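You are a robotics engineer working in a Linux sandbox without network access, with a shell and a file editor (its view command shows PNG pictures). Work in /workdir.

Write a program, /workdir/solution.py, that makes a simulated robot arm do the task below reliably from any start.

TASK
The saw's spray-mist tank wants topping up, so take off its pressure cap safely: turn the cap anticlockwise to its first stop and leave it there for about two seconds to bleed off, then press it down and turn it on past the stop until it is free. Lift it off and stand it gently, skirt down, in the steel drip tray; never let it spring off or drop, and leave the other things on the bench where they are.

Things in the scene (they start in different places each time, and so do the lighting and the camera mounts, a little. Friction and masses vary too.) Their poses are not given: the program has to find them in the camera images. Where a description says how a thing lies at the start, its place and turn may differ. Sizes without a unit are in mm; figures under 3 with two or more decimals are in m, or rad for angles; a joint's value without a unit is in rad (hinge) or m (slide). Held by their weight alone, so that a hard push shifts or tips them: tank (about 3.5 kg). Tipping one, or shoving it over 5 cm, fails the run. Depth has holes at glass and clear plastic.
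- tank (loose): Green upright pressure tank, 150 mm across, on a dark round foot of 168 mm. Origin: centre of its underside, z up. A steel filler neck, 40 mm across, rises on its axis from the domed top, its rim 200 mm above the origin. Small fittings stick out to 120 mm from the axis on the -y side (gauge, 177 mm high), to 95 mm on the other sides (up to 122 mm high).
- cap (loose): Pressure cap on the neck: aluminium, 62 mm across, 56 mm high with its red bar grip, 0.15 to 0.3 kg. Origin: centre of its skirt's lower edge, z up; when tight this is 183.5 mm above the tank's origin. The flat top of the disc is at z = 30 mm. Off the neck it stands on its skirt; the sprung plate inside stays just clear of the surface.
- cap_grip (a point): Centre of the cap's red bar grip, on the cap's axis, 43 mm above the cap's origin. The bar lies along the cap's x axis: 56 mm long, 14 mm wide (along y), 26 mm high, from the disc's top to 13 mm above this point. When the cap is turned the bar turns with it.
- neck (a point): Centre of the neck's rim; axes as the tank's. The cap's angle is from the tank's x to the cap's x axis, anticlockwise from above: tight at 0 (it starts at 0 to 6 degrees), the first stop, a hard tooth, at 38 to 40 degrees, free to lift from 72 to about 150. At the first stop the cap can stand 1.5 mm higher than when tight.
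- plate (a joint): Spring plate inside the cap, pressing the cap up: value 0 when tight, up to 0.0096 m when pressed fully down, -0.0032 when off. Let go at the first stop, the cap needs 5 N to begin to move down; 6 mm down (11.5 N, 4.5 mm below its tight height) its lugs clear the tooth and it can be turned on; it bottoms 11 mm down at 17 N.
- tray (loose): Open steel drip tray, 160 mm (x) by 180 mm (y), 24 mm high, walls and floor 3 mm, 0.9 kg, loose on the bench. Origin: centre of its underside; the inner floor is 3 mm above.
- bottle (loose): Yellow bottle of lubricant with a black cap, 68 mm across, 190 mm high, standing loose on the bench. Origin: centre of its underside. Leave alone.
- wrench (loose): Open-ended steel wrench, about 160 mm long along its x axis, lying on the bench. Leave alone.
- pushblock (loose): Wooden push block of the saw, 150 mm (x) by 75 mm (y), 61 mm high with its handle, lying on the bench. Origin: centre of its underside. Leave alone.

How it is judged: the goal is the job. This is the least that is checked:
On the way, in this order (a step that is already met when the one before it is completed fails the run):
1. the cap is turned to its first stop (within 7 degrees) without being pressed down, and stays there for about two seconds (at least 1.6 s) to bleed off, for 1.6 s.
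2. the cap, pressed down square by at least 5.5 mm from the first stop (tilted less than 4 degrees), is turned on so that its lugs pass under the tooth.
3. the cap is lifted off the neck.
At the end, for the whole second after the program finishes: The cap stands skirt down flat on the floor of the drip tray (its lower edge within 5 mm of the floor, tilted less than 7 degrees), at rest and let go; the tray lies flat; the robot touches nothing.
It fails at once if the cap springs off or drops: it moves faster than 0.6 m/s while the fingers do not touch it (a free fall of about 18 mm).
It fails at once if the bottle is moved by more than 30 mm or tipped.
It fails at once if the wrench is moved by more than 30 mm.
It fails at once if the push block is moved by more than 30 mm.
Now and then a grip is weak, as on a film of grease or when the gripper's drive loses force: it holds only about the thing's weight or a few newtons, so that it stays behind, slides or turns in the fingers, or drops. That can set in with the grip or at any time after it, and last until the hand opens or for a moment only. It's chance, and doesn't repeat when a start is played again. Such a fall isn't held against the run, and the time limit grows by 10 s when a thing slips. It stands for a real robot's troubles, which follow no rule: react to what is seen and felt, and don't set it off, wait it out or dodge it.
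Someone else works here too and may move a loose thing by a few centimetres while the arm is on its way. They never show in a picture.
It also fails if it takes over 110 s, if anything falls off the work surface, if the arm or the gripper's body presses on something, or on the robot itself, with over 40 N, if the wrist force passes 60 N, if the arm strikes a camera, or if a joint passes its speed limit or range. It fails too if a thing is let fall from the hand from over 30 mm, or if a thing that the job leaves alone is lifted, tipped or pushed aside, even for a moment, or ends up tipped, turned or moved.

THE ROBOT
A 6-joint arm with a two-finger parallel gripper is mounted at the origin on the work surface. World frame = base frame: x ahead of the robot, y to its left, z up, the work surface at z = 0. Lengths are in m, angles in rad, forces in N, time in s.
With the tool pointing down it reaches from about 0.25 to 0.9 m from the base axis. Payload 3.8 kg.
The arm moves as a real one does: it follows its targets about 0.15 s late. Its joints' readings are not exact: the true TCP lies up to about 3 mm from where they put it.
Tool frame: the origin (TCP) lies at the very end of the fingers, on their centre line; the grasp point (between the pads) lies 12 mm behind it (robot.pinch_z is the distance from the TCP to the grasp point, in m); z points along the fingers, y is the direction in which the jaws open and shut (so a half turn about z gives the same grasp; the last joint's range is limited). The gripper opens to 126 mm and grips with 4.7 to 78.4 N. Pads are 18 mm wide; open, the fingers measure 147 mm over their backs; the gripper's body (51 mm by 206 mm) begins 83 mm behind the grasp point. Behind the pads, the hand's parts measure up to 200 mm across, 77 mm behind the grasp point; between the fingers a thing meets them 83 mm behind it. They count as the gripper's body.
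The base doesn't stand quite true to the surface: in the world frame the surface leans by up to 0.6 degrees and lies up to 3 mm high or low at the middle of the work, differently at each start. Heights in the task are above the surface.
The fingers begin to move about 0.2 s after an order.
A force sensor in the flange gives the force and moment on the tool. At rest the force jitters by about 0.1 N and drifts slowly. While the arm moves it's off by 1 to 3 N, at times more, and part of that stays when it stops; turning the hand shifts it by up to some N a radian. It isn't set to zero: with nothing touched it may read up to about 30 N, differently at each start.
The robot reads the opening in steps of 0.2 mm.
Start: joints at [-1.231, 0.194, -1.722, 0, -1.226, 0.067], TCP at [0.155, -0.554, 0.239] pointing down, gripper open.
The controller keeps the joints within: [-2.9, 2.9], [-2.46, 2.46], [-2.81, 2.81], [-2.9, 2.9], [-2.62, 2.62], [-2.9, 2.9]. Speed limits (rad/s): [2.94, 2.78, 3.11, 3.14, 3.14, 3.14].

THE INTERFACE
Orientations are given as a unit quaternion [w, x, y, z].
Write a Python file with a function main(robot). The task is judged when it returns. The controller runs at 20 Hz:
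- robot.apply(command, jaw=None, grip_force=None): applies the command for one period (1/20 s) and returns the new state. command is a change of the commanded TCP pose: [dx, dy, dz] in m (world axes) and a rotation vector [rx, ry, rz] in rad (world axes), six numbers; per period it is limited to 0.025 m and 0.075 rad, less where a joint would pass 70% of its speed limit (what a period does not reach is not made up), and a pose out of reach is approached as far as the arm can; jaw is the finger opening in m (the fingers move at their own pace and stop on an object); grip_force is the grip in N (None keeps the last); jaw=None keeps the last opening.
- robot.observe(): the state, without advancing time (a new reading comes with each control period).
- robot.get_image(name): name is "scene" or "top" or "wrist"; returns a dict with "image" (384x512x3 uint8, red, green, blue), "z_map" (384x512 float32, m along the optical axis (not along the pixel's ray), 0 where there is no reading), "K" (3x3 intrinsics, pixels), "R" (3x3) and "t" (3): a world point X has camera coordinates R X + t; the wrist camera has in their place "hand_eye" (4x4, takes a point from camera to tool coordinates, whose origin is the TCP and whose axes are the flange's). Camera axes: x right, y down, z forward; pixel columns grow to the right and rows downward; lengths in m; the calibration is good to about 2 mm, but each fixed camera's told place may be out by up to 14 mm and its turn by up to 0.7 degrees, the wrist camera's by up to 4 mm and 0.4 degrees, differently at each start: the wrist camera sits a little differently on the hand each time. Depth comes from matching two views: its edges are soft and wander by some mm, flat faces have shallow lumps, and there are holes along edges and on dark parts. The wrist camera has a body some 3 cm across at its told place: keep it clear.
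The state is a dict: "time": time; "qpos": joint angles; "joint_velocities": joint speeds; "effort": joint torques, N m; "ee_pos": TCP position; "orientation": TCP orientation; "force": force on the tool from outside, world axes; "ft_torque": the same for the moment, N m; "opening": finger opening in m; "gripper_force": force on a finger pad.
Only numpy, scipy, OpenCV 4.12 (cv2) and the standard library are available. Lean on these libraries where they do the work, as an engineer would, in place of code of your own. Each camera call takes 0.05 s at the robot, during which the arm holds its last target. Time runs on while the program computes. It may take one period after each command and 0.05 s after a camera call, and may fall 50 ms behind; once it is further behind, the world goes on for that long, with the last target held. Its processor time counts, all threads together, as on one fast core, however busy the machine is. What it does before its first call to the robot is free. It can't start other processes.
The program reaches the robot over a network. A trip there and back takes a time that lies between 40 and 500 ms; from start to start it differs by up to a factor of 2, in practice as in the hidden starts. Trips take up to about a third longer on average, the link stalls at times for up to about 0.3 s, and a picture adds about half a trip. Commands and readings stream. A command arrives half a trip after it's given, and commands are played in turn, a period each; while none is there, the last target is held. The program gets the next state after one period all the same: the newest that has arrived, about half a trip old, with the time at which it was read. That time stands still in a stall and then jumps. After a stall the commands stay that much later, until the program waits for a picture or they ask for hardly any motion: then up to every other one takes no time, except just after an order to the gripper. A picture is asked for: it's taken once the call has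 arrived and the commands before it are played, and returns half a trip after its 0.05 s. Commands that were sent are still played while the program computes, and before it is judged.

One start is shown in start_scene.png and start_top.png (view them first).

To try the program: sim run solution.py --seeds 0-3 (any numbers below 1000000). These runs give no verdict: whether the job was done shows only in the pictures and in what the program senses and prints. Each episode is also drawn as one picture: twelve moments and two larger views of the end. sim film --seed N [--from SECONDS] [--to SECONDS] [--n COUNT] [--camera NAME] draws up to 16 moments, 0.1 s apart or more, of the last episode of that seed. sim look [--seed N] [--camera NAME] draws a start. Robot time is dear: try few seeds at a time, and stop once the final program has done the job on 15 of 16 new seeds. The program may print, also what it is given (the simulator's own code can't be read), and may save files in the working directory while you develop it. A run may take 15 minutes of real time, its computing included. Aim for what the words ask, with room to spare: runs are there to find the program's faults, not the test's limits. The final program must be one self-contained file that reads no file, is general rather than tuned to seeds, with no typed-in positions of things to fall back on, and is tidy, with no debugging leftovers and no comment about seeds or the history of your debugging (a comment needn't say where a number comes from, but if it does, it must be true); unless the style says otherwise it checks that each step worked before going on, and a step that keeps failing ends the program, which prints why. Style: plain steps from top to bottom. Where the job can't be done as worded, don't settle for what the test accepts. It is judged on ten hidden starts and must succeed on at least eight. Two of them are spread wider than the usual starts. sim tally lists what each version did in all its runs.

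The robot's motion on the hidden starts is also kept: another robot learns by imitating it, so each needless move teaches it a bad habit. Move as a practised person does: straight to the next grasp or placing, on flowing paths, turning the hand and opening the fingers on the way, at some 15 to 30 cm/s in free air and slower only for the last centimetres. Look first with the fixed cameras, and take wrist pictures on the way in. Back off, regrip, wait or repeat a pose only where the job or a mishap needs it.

View /workdir/start_scene.png

View /workdir/start_top.png

```bash
cd /workdir; ls -la; sim --help; sim run --help; sim film --help; sim look --help; nproc; python3 -c "import matplotlib"
```

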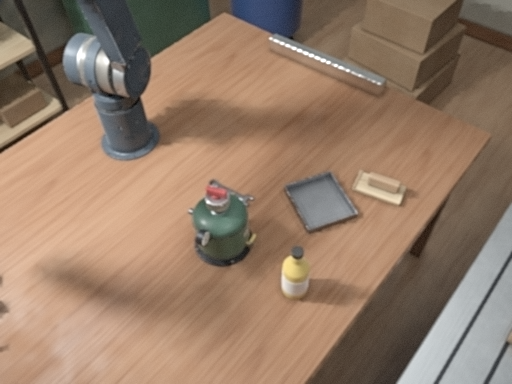

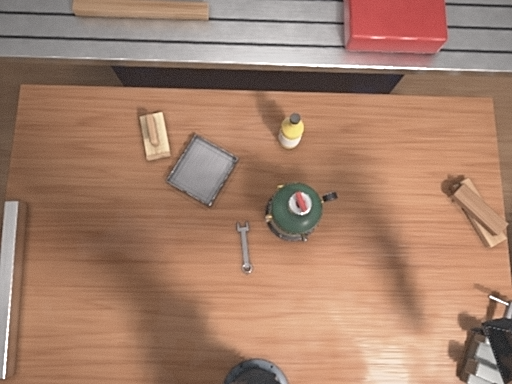

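```text
total 544
drwxr-xr-x  3 agent agent   4096 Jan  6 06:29 .
drwxr-xr-x 23 root  root    4096 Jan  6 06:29 ..
drwxr-xr-x  2 agent agent   4096 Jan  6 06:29 pics
-rw-r--r--  1 agent agent 261725 Jan  1  1970 start_scene.png
-rw-r--r--  1 agent agent 281131 Jan  1  1970 start_top.png
usage: sim [-h] {run,look,film,tally} ...

positional arguments:
  {run,look,film,tally}

options:
  -h, --help            show this help message and exit
usage: sim run [-h] [--seeds SEEDS] [--film] program

positional arguments:
  program

options:
  -h, --help     show this help message and exit
  --seeds SEEDS
  --film
usage: sim film [-h] [--seed SEED] [--from START] [--to STOP] [--n N]
                [--camera CAMERA]

options:
  -h, --help       show this help message and exit
  --seed SEED
  --from START
  --to STOP
  --n N
  --camera CAMERA
usage: sim look [-h] [--seed SEED] [--camera CAMERA]

options:
  -h, --help       show this help message and exit
  --seed SEED
  --camera CAMERA
4
Traceback (most recent call last):
  File "<string>", line 1, in <module>
    import matplotlib
ModuleNotFoundError: No module named 'matplotlib'
```

```bash
cd /workdir; mkdir -p data; cat > grab.py <<'E'
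import numpy as np, pickle, time, os
def main(robot):
    s=robot.observe(); print(s); print([a for a in dir(robot) if not a.startswith('_')], robot.pinch_z)
    d={}
    for n in ("top","scene","wrist"):
        d[n]=robot.get_image(n); print(n, robot.observe()["time"], {k:(v if np.size(v)<20 else v.shape) for k,v in d[n].items()})
    d['s']=s
    k=len(os.listdir('data'))
    pickle.dump(d,open('data/g%02d.pkl'%k,'wb'))
E
time sim run grab.py --seeds 0-0; ls data pics; sim tally
```

```text
seed 0: ran (2.83 s)
  peaks (forces smoothed over 0.04 s; joint_speed as a share of its limit): {'wrist_N': 0.08, 'joint_speed': 0.0}
  printed:
    {'time': 0.0, 'qpos': array([-1.23080173e+00,  1.94208094e-01, -1.72331665e+00,  7.78563011e-05,
           -1.22570143e+00,  6.71883150e-02]), 'joint_velocities': array([ 0.00132887, -0.00058421,  0.00763027, -0.00136747, -0.00164032,
           -0.00032506]), 'effort': array([-7.41287839e-02, -5.08561949e+01,  3.44015338e+01, -9.19792443e-01,
           -2.54729429e-03,  1.30088249e-02]), 'ee_pos': array([ 0.15475791, -0.55323385,  0.23765889]), 'orientation': array([-4.79434148e-04,  7.96683352e-01, -6.04396367e-01, -6.62253672e-04]), 'force': array([  5.33349697,  10.24331431, -17.15706183]), 'ft_torque': array([ 0.3497464 , -0.01901691,  0.09865757]), 'gripper_force': 0.0, 'opening': 0.12624}
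    ['PlanningError', 'apply', 'get_image', 'observe', 'pinch_z'] 0.0115
    top 0.3417 {'image': (384, 512, 3), 'z_map': (384, 512), 'K': array([[408.67146244,   0.        , 257.96152112],
           [  0.        , 408.67146244, 191.96775202],
           [  0.        ,   0.        ,   1.        ]]), 'R': array([[-0.03193154, -0.99945547, -0.00831486],
           [-0.97974907,  0.03294503, -0.19750033],
           [ 0.19766672,  0.00183999, -0.98026756]]), 't': array([0.02703935, 0.60579009, 1.17699207])}
    scene 0.825 {'image': (384, 512, 3), 'z_map': (384, 512), 'K': array([[476.34924864,   0.        , 260.85202889],
           [  0.        , 476.34924864, 194.50948816],
           [  0.        ,   0.        ,   1.        ]]), 'R': array([[ 0.76980417,  0.63826151,  0.00487702],
           [ 0.49780427, -0.595582  , -0.63045459],
           [-0.39949023,  0.48775438, -0.77621081]]), 't': array([-0.45404419, -0.16933602,  1.64571544])}
    wrist 1.35 {'image': (384, 512, 3), 'z_map': (384, 512), 'K': array([[356.63468458,   0.        , 255.61488582],
           [  0.        , 356.63468458, 184.98745292],
           [  0.        ,   0.        ,   1.        ]]), 'hand_eye': array([[-4.39934119e-05, -9.73728926e-01, -2.27710292e-01,
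             6.76012119e-02],
           [ 9.99999548e-01,  1.73447454e-04, -9.34890530e-04,
             8.57616024e-03],
           [ 9.49825722e-04, -2.27710230e-01,  9.73728478e-01,
            -1.78888966e-01],
           [ 0.00000000e+00,  0.00000000e+00,  0.00000000e+00,
             1.00000000e+00]])}
1 run
data:
g00.pkl

pics:
version 1, grab.py: 1 runs, on seeds 0; peak wrist force 0 N, highest fall 0 mm, largest shift of a thing to be left alone 0 mm
The program as it stands hasn't run.

real	0m2.530s
user	0m0.018s
sys	0m0.005s
```

```bash
cd /workdir; sed -i 's/^    s=robot.observe(); print.*/    s=robot.observe()/; s/; print(n, robot.*//; s/("top","scene","wrist")/("top","scene")/' grab.py; sim run grab.py --seeds 1-11 | grep seed; ls data pics
cat > v.py <<'E'
import pickle,cv2,numpy as np,glob
fs=sorted(glob.glob('data/g*.pkl'))
for n in('top','scene'):
    ims=[pickle.load(open(f,'rb'))[n]['image'][...,::-1] for f in fs]
    cv2.imwrite(n+'_all.png',np.vstack([np.hstack(ims[i:i+4]) for i in range(0,12,4)]))
E
python3 v.py
```

View /workdir/top_all.png

View /workdir/scene_all.png

```text
seed 1: ran (2.06 s)
seed 2: ran (2.01 s)
seed 3: ran (2.04 s)
seed 4: ran (2.6 s)
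seed 5: ran (2.16 s)
seed 6: ran (2.24 s)
seed 7: ran (2.13 s)
seed 8: ran (2.23 s)
seed 9: ran (2.49 s)
seed 10: ran (2.2 s)
seed 11: ran (2.29 s)
data:
g00.pkl
g01.pkl
g02.pkl
g03.pkl
g04.pkl
g05.pkl
g06.pkl
g07.pkl
g08.pkl
g09.pkl
g10.pkl
g11.pkl

pics:
```

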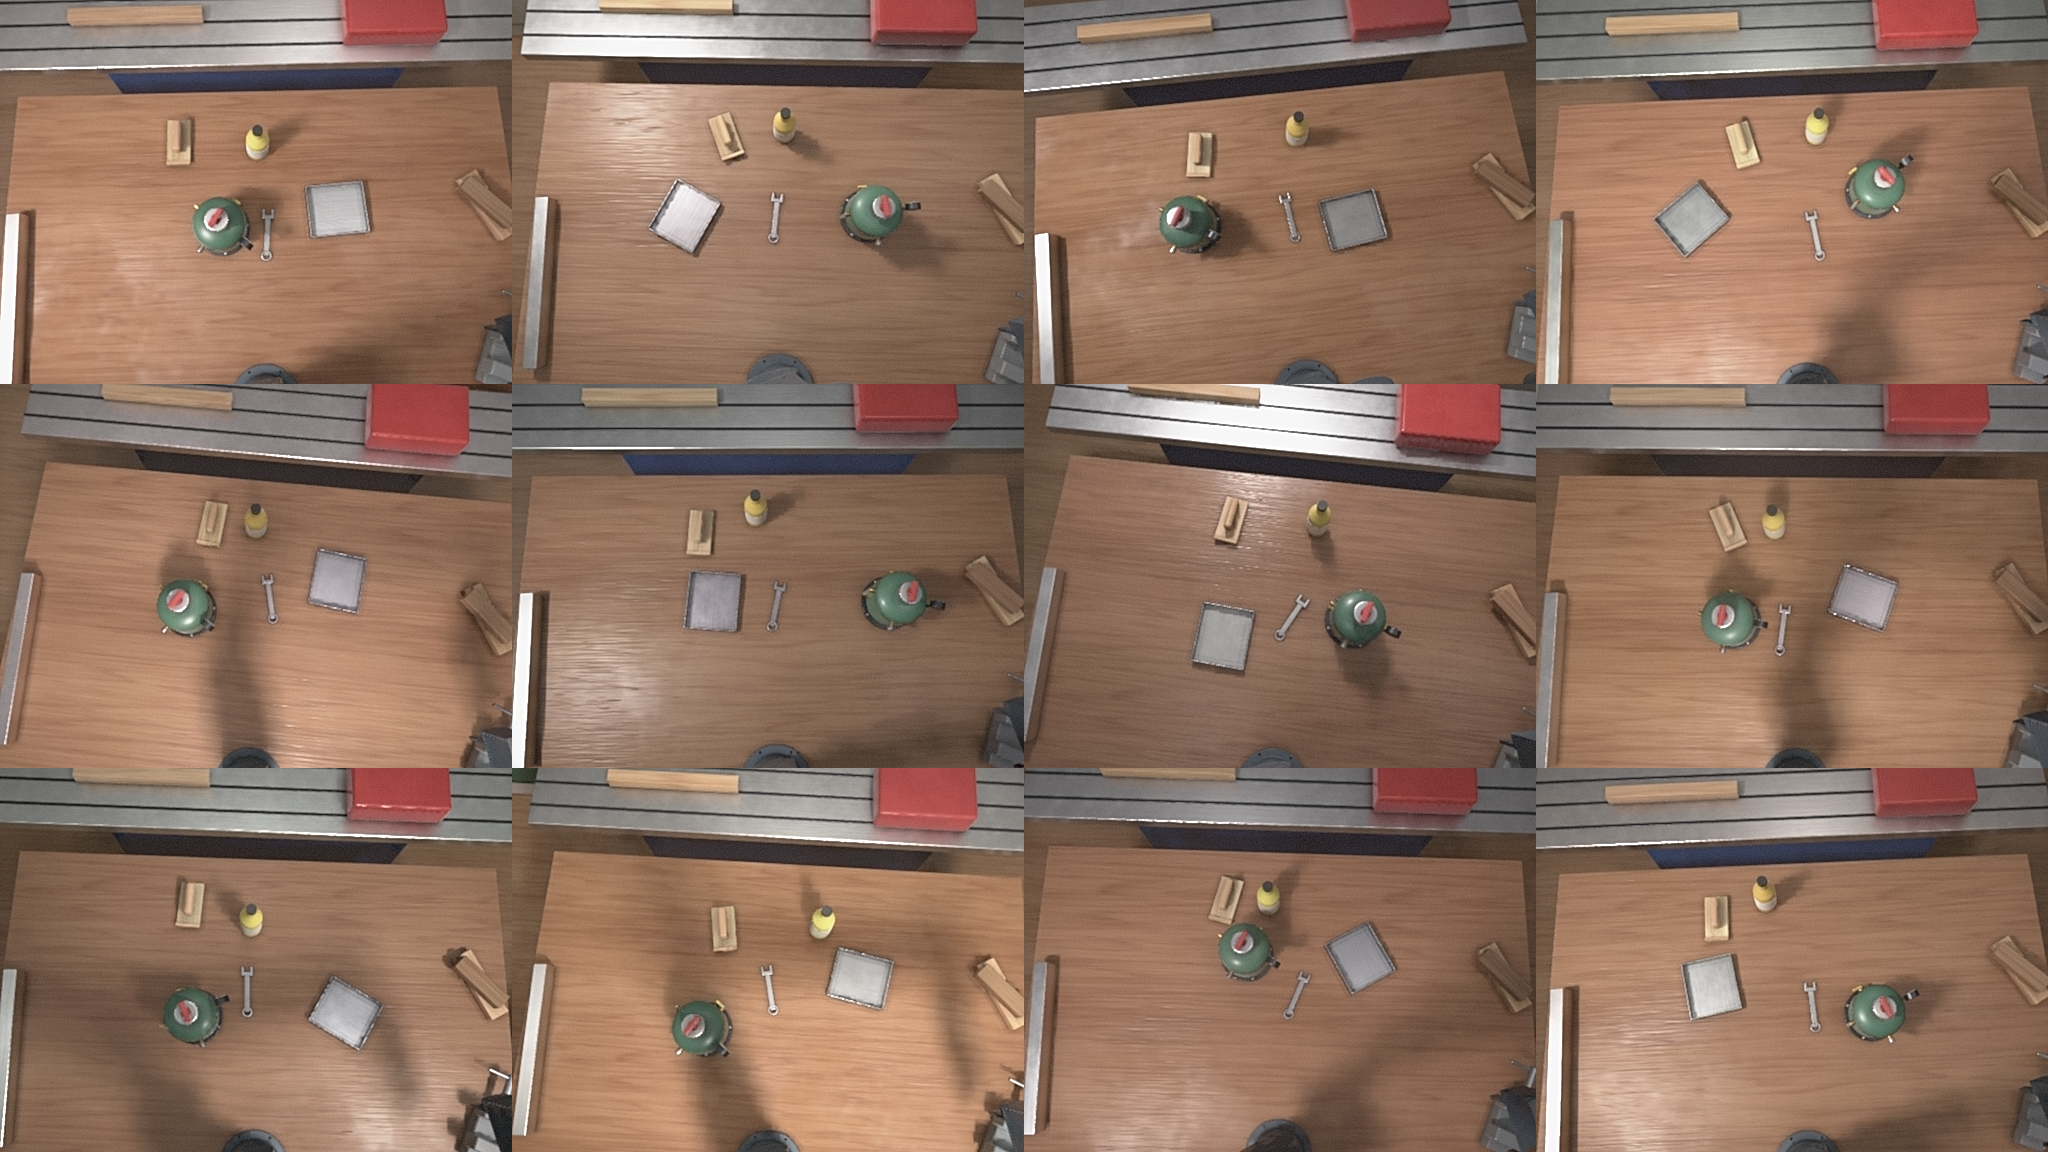

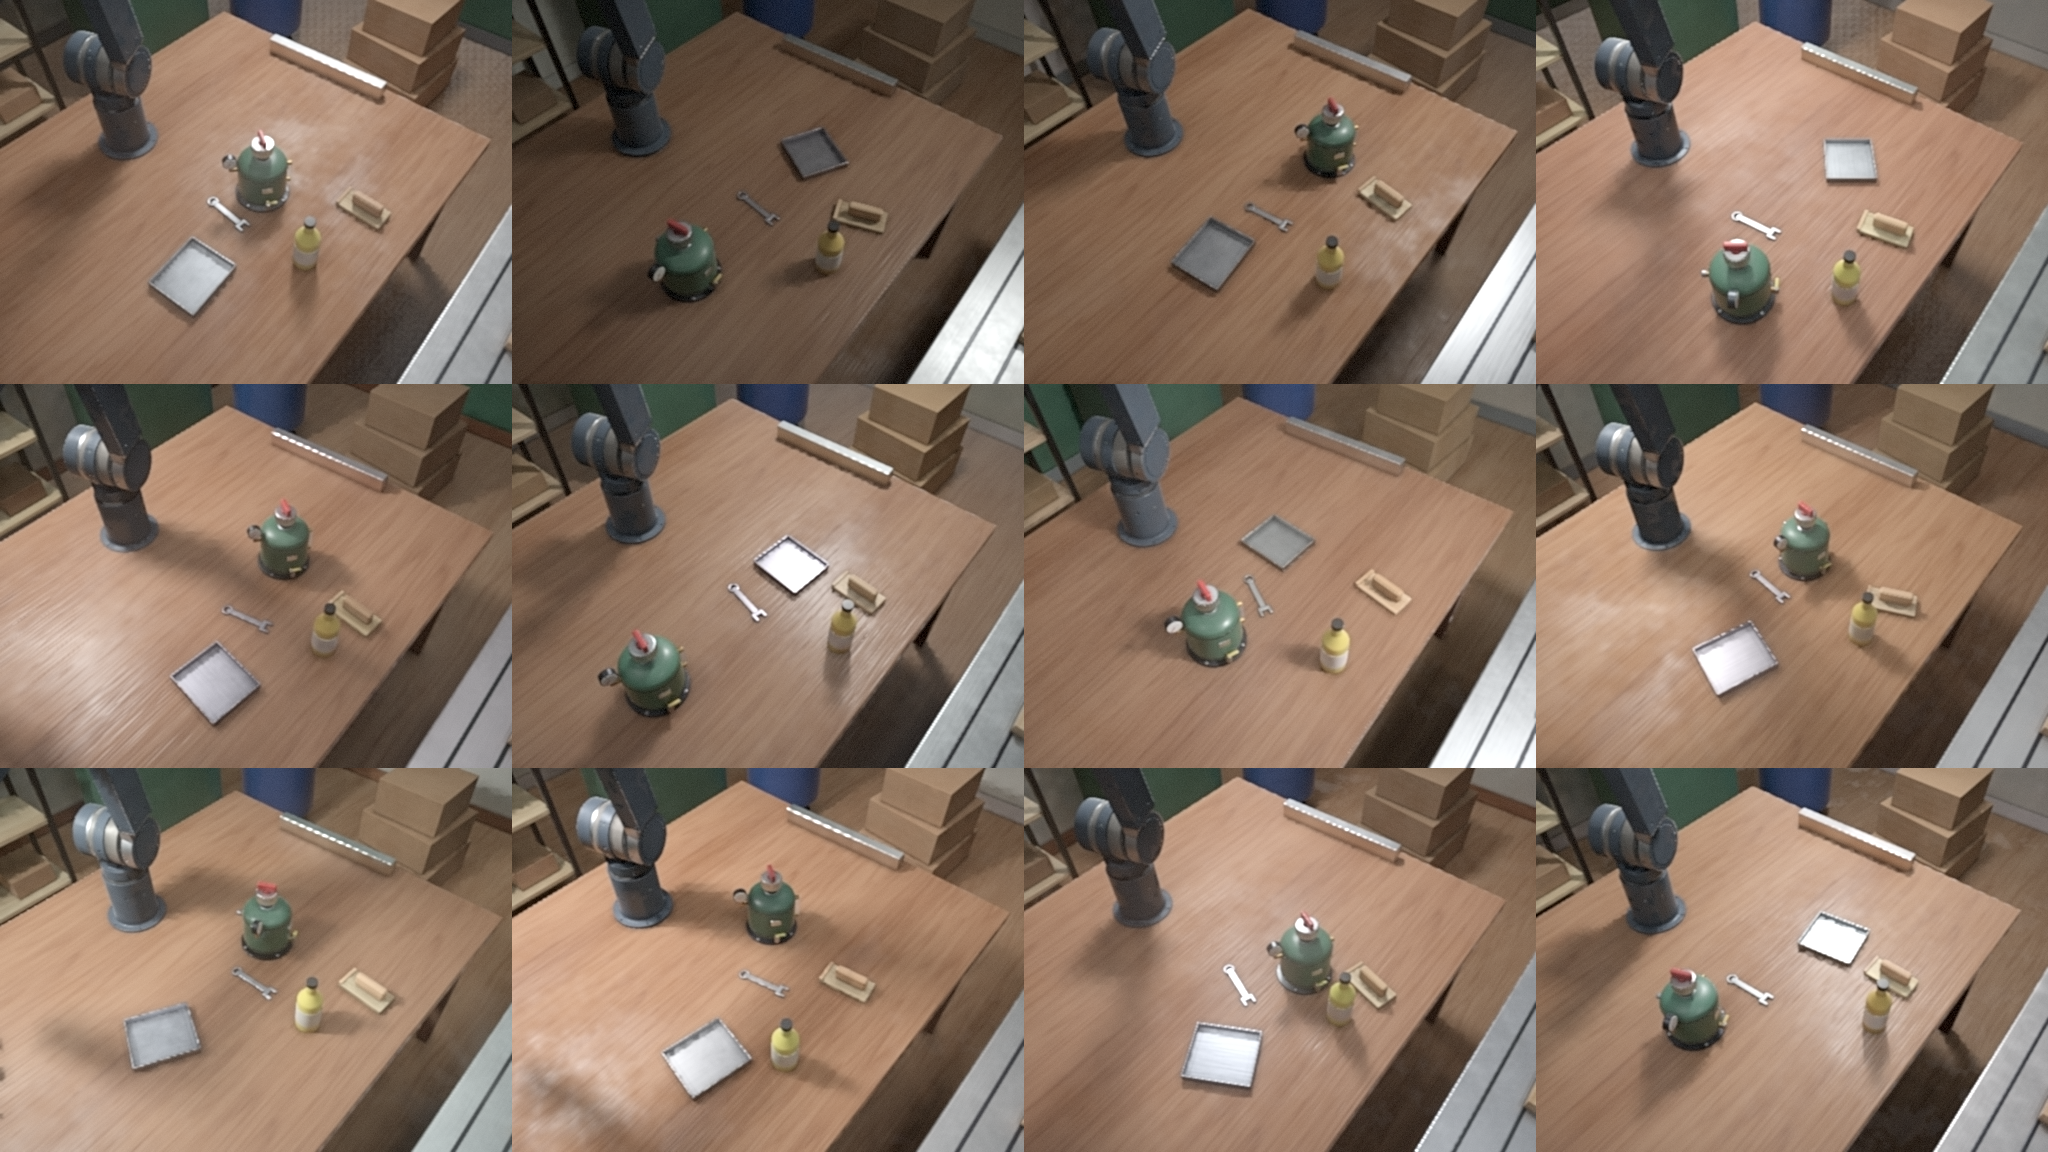

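```bash
cd /workdir; cat > v2.py <<'E'
import pickle,cv2,numpy as np,glob
fs=sorted(glob.glob('data/g*.pkl'))
def cloud(v):
    z=v['z_map'];K=v['K'];r,c=np.indices(z.shape)
    P=np.dstack([(c-K[0,2])/K[0,0]*z,(r-K[1,2])/K[1,1]*z,z])
    return (P-v['t'])@v['R'],z>0
o=[]
for f in fs[:6]:
    v=pickle.load(open(f,'rb'))['top']
    P,ok=cloud(v)
    m=ok&(abs(P[...,2])<.03)&(P[...,0]>.2)&(P[...,0]<.85)&(abs(P[...,1])<.55)
    Q=P[m]
    for t in(.03,.01,.005,.004):
        A=np.c_[Q[:,:2],np.ones(len(Q))]
        if t==.03: k=np.ones(len(Q),bool)
        else: k=abs(A@c-Q[:,2])<t
        c=np.linalg.lstsq(A[k],Q[k,2],rcond=None)[0]
    print(c,np.std((A@c-Q[:,2])[k]), -v['R'].T@v['t'])
    h=P[...,2]-P[...,0]*c[0]-P[...,1]*c[1]-c[2]
    im=cv2.applyColorMap(np.clip((h+.01)/.04*255,0,255).astype('u1'),cv2.COLORMAP_JET);im[~ok]=0
    o.append(cv2.resize(im[90:290,110:440],None,fx=2,fy=2,interpolation=0))
cv2.imwrite('d.png',np.vstack([np.hstack(o[i:i+2]) for i in (0,2,4)]))
E
python3 v2.py
```

View /workdir/d.png

```text
[-0.00228696  0.00726019  0.00953457] 0.002050522559274957 [0.36173352 0.0049012  1.27363572]
[ 0.00724438 -0.00474092  0.00223017] 0.0020545398357588044 [0.35178247 0.01867867 1.29464484]
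[0.0061229  0.0097094  0.00132749] 0.0020727216820040422 [0.35027015 0.02969635 1.29904776]
[-0.01179896  0.01015945  0.0019342 ] 0.0020725484704605395 [0.34476986 0.02628789 1.28752747]
[-0.00932932 -0.00081658  0.00163575] 0.0020673653342361486 [0.34437722 0.01359053 1.28997648]
[-0.00131276  0.00880138 -0.00581743] 0.0020588273924239454 [0.34845467 0.02385682 1.27486267]
```

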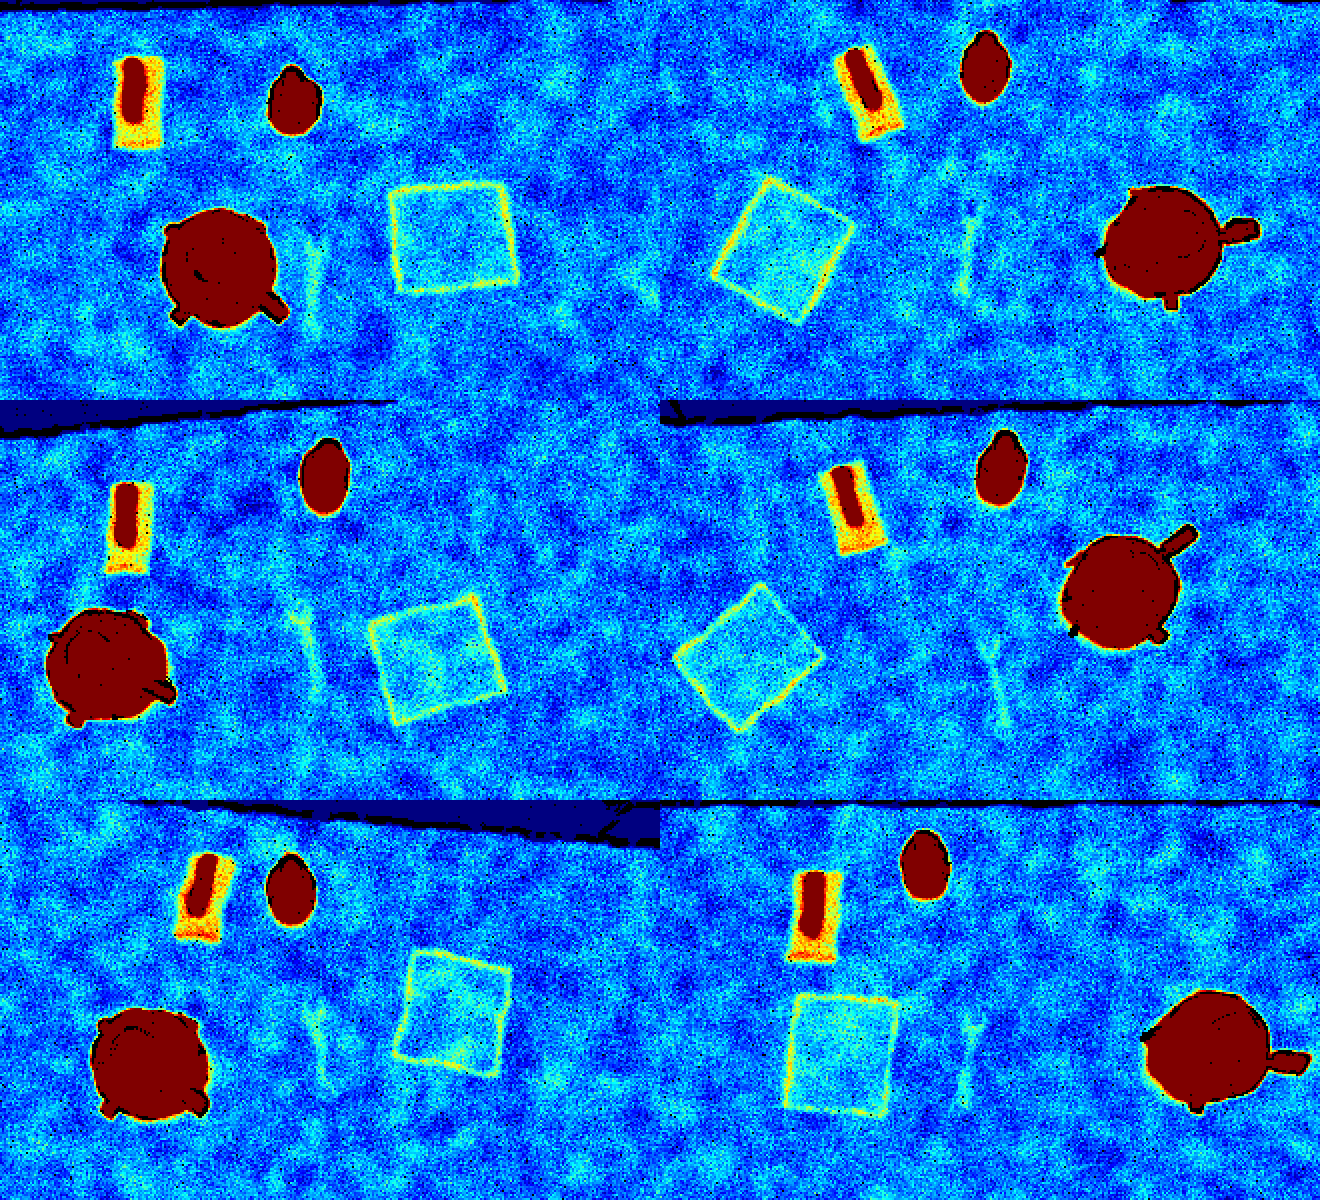

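```bash
cd /workdir; cat > ex1.py <<'E'
import numpy as np, pickle, os, cv2
from scipy.spatial.transform import Rotation as Ro
def cloud(v):
    z=v['z_map'];K=v['K'];r,c=np.indices(z.shape)
    P=np.dstack([(c-K[0,2])/K[0,0]*z,(r-K[1,2])/K[1,1]*z,z])
    return (P-v['t'])@v['R'],z>0
def main(robot):
    s=robot.observe(); log=[]; pics=[]
    v=robot.get_image('top'); P,ok=cloud(v); im=v['image'].astype(float)
    m=ok&(P[...,2]>.2)&(P[...,2]<.27)&(P[...,0]<.8)&(P[...,0]>.25)&(im[...,0]>1.5*im[...,1])
    Q=P[m]; c=np.median(Q,0); e=np.linalg.eigh(np.cov(Q[:,:2].T))[1][:,1]; yaw=np.arctan(e[1]/e[0]); print(c,np.degrees(yaw),len(Q))
    cur=np.r_[s['ee_pos'],0]; R=Ro.from_quat(s['orientation'],scalar_first=True).as_matrix(); cur[3]=np.arctan2(R[1,0],R[0,0])
    def go(g,T,jaw=None):
        a=cur.copy(); n=int(T*20)
        for i in range(1,n+1):
            u=i/n; p=a+(g-a)*(3*u*u-2*u**3); d=p-cur; cur[:]=p
            s=robot.apply([*d[:3],0,0,d[3]],jaw=jaw); log.append((cur.copy(),s))
    def pic():
        s0=robot.observe(); w=robot.get_image('wrist'); s1=robot.observe(); pics.append((w,s0,s1,cur.copy())); print(s0['time'],s1['time'],s1['ee_pos']-cur[:3],s1['opening'])
    go(np.r_[c[:2],.32,yaw],3.5,.045); pic(); go(cur.copy(),.5); pic()
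    go(np.r_[c[:2],.28,yaw],.7); go(cur.copy(),.5);pic()
    go(np.r_[c[:2],.255,yaw],.7); go(cur.copy(),.5);pic()
    pickle.dump((log,pics,v),open('data/e%02d.pkl'%len([f for f in os.listdir('data') if f[0]=='e']),'wb'))
E
sim run ex1.py --seeds 0-2
cat > v3.py <<'E'
import pickle,cv2,numpy as np,glob
o=[]
for f in sorted(glob.glob('data/e*.pkl')):
    log,pics,v=pickle.load(open(f,'rb'))
    r=[]
    for k in (1,3):
        w=pics[k][0]; z=w['z_map']
        d=cv2.applyColorMap(np.clip((z-.12)/.2*255,0,255).astype('u1'),cv2.COLORMAP_JET);d[z==0]=0
        r+=[w['image'][...,::-1],d]
    o.append(np.hstack(r)); print(w['hand_eye'],w['K'])
cv2.imwrite('d.png',np.vstack(o))
E
python3 v3.py
```

View /workdir/d.png

```text
seed 0: ran (10.35 s)
  peaks (forces smoothed over 0.04 s; joint_speed as a share of its limit): {'wrist_N': 0.85, 'joint_speed': 0.28}
  printed:
    [0.50553933 0.11765298 0.24320654] -32.911996813828864 120
    3.8333 4.4 [-0.00021806 -0.00088245  0.00062831] 0.04512
    4.875 5.3917 [ 7.72269798e-05 -2.24751001e-04  5.12862349e-04] 0.04512
    6.6167 7.1417 [ 3.27566698e-04 -3.90883521e-05  1.11027024e-03] 0.04512
    8.35 8.875 [ 0.00013005 -0.00010361  0.00086957] 0.04512
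seed 1: ran (9.76 s)
  peaks (forces smoothed over 0.04 s; joint_speed as a share of its limit): {'wrist_N': 0.82, 'joint_speed': 0.15}
  printed:
    [ 0.59481016 -0.21401509  0.22459602] 37.394356981862714 135
    3.7667 4.1833 [-0.00021821 -0.00088981  0.00090594] 0.04512
    4.6833 5.1167 [ 0.00019295 -0.00091937  0.00072183] 0.04512
    6.3167 6.7167 [ 0.0006397  -0.00038047  0.00129791] 0.04512
    7.925 8.35 [ 0.00047282 -0.00033993  0.00112594] 0.04512
seed 2: ran (9.6 s)
  peaks (forces smoothed over 0.04 s; joint_speed as a share of its limit): {'wrist_N': 0.86, 'joint_speed': 0.36}
  printed:
    [0.53972033 0.29035676 0.23777958] -29.980389640773627 102
    3.75 4.1417 [-0.00055657 -0.0010558   0.00078165] 0.04512
    4.6417 5.0167 [ 0.00016528 -0.00057738  0.00085698] 0.04512
    6.2167 6.6167 [ 0.00039349 -0.00044209  0.00105556] 0.04512
    7.8167 8.175 [-3.61900790e-05 -3.63146509e-05  8.71704757e-04] 0.04512
seed 0 drawn, picture: /workdir/pics/film_15_0.png
seed 1 drawn, picture: /workdir/pics/film_15_1.png
seed 2 drawn, picture: /workdir/pics/film_15_2.png
3 run
[[-4.39934119e-05 -9.73728926e-01 -2.27710292e-01  6.76012119e-02]
 [ 9.99999548e-01  1.73447454e-04 -9.34890530e-04  8.57616024e-03]
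 [ 9.49825722e-04 -2.27710230e-01  9.73728478e-01 -1.78888966e-01]
 [ 0.00000000e+00  0.00000000e+00  0.00000000e+00  1.00000000e+00]] [[356.63468458   0.         255.61488582]
 [  0.         356.63468458 184.98745292]
 [  0.           0.           1.        ]]
[[-4.39934119e-05 -9.73728926e-01 -2.27710292e-01  6.76076168e-02]
 [ 9.99999548e-01  1.73447454e-04 -9.34890530e-04  8.57203030e-03]
 [ 9.49825722e-04 -2.27710230e-01  9.73728478e-01 -1.78876973e-01]
 [ 0.00000000e+00  0.00000000e+00  0.00000000e+00  1.00000000e+00]] [[356.63468458   0.         255.61488582]
 [  0.         356.63468458 184.98745292]
 [  0.           0.           1.        ]]
[[-4.39934119e-05 -9.73728926e-01 -2.27710292e-01  6.76014499e-02]
 [ 9.99999548e-01  1.73447454e-04 -9.34890530e-04  8.57491690e-03]
 [ 9.49825722e-04 -2.27710230e-01  9.73728478e-01 -1.78883641e-01]
 [ 0.00000000e+00  0.00000000e+00  0.00000000e+00  1.00000000e+00]] [[356.63468458   0.         255.61488582]
 [  0.         356.63468458 184.98745292]
 [  0.           0.           1.        ]]
```

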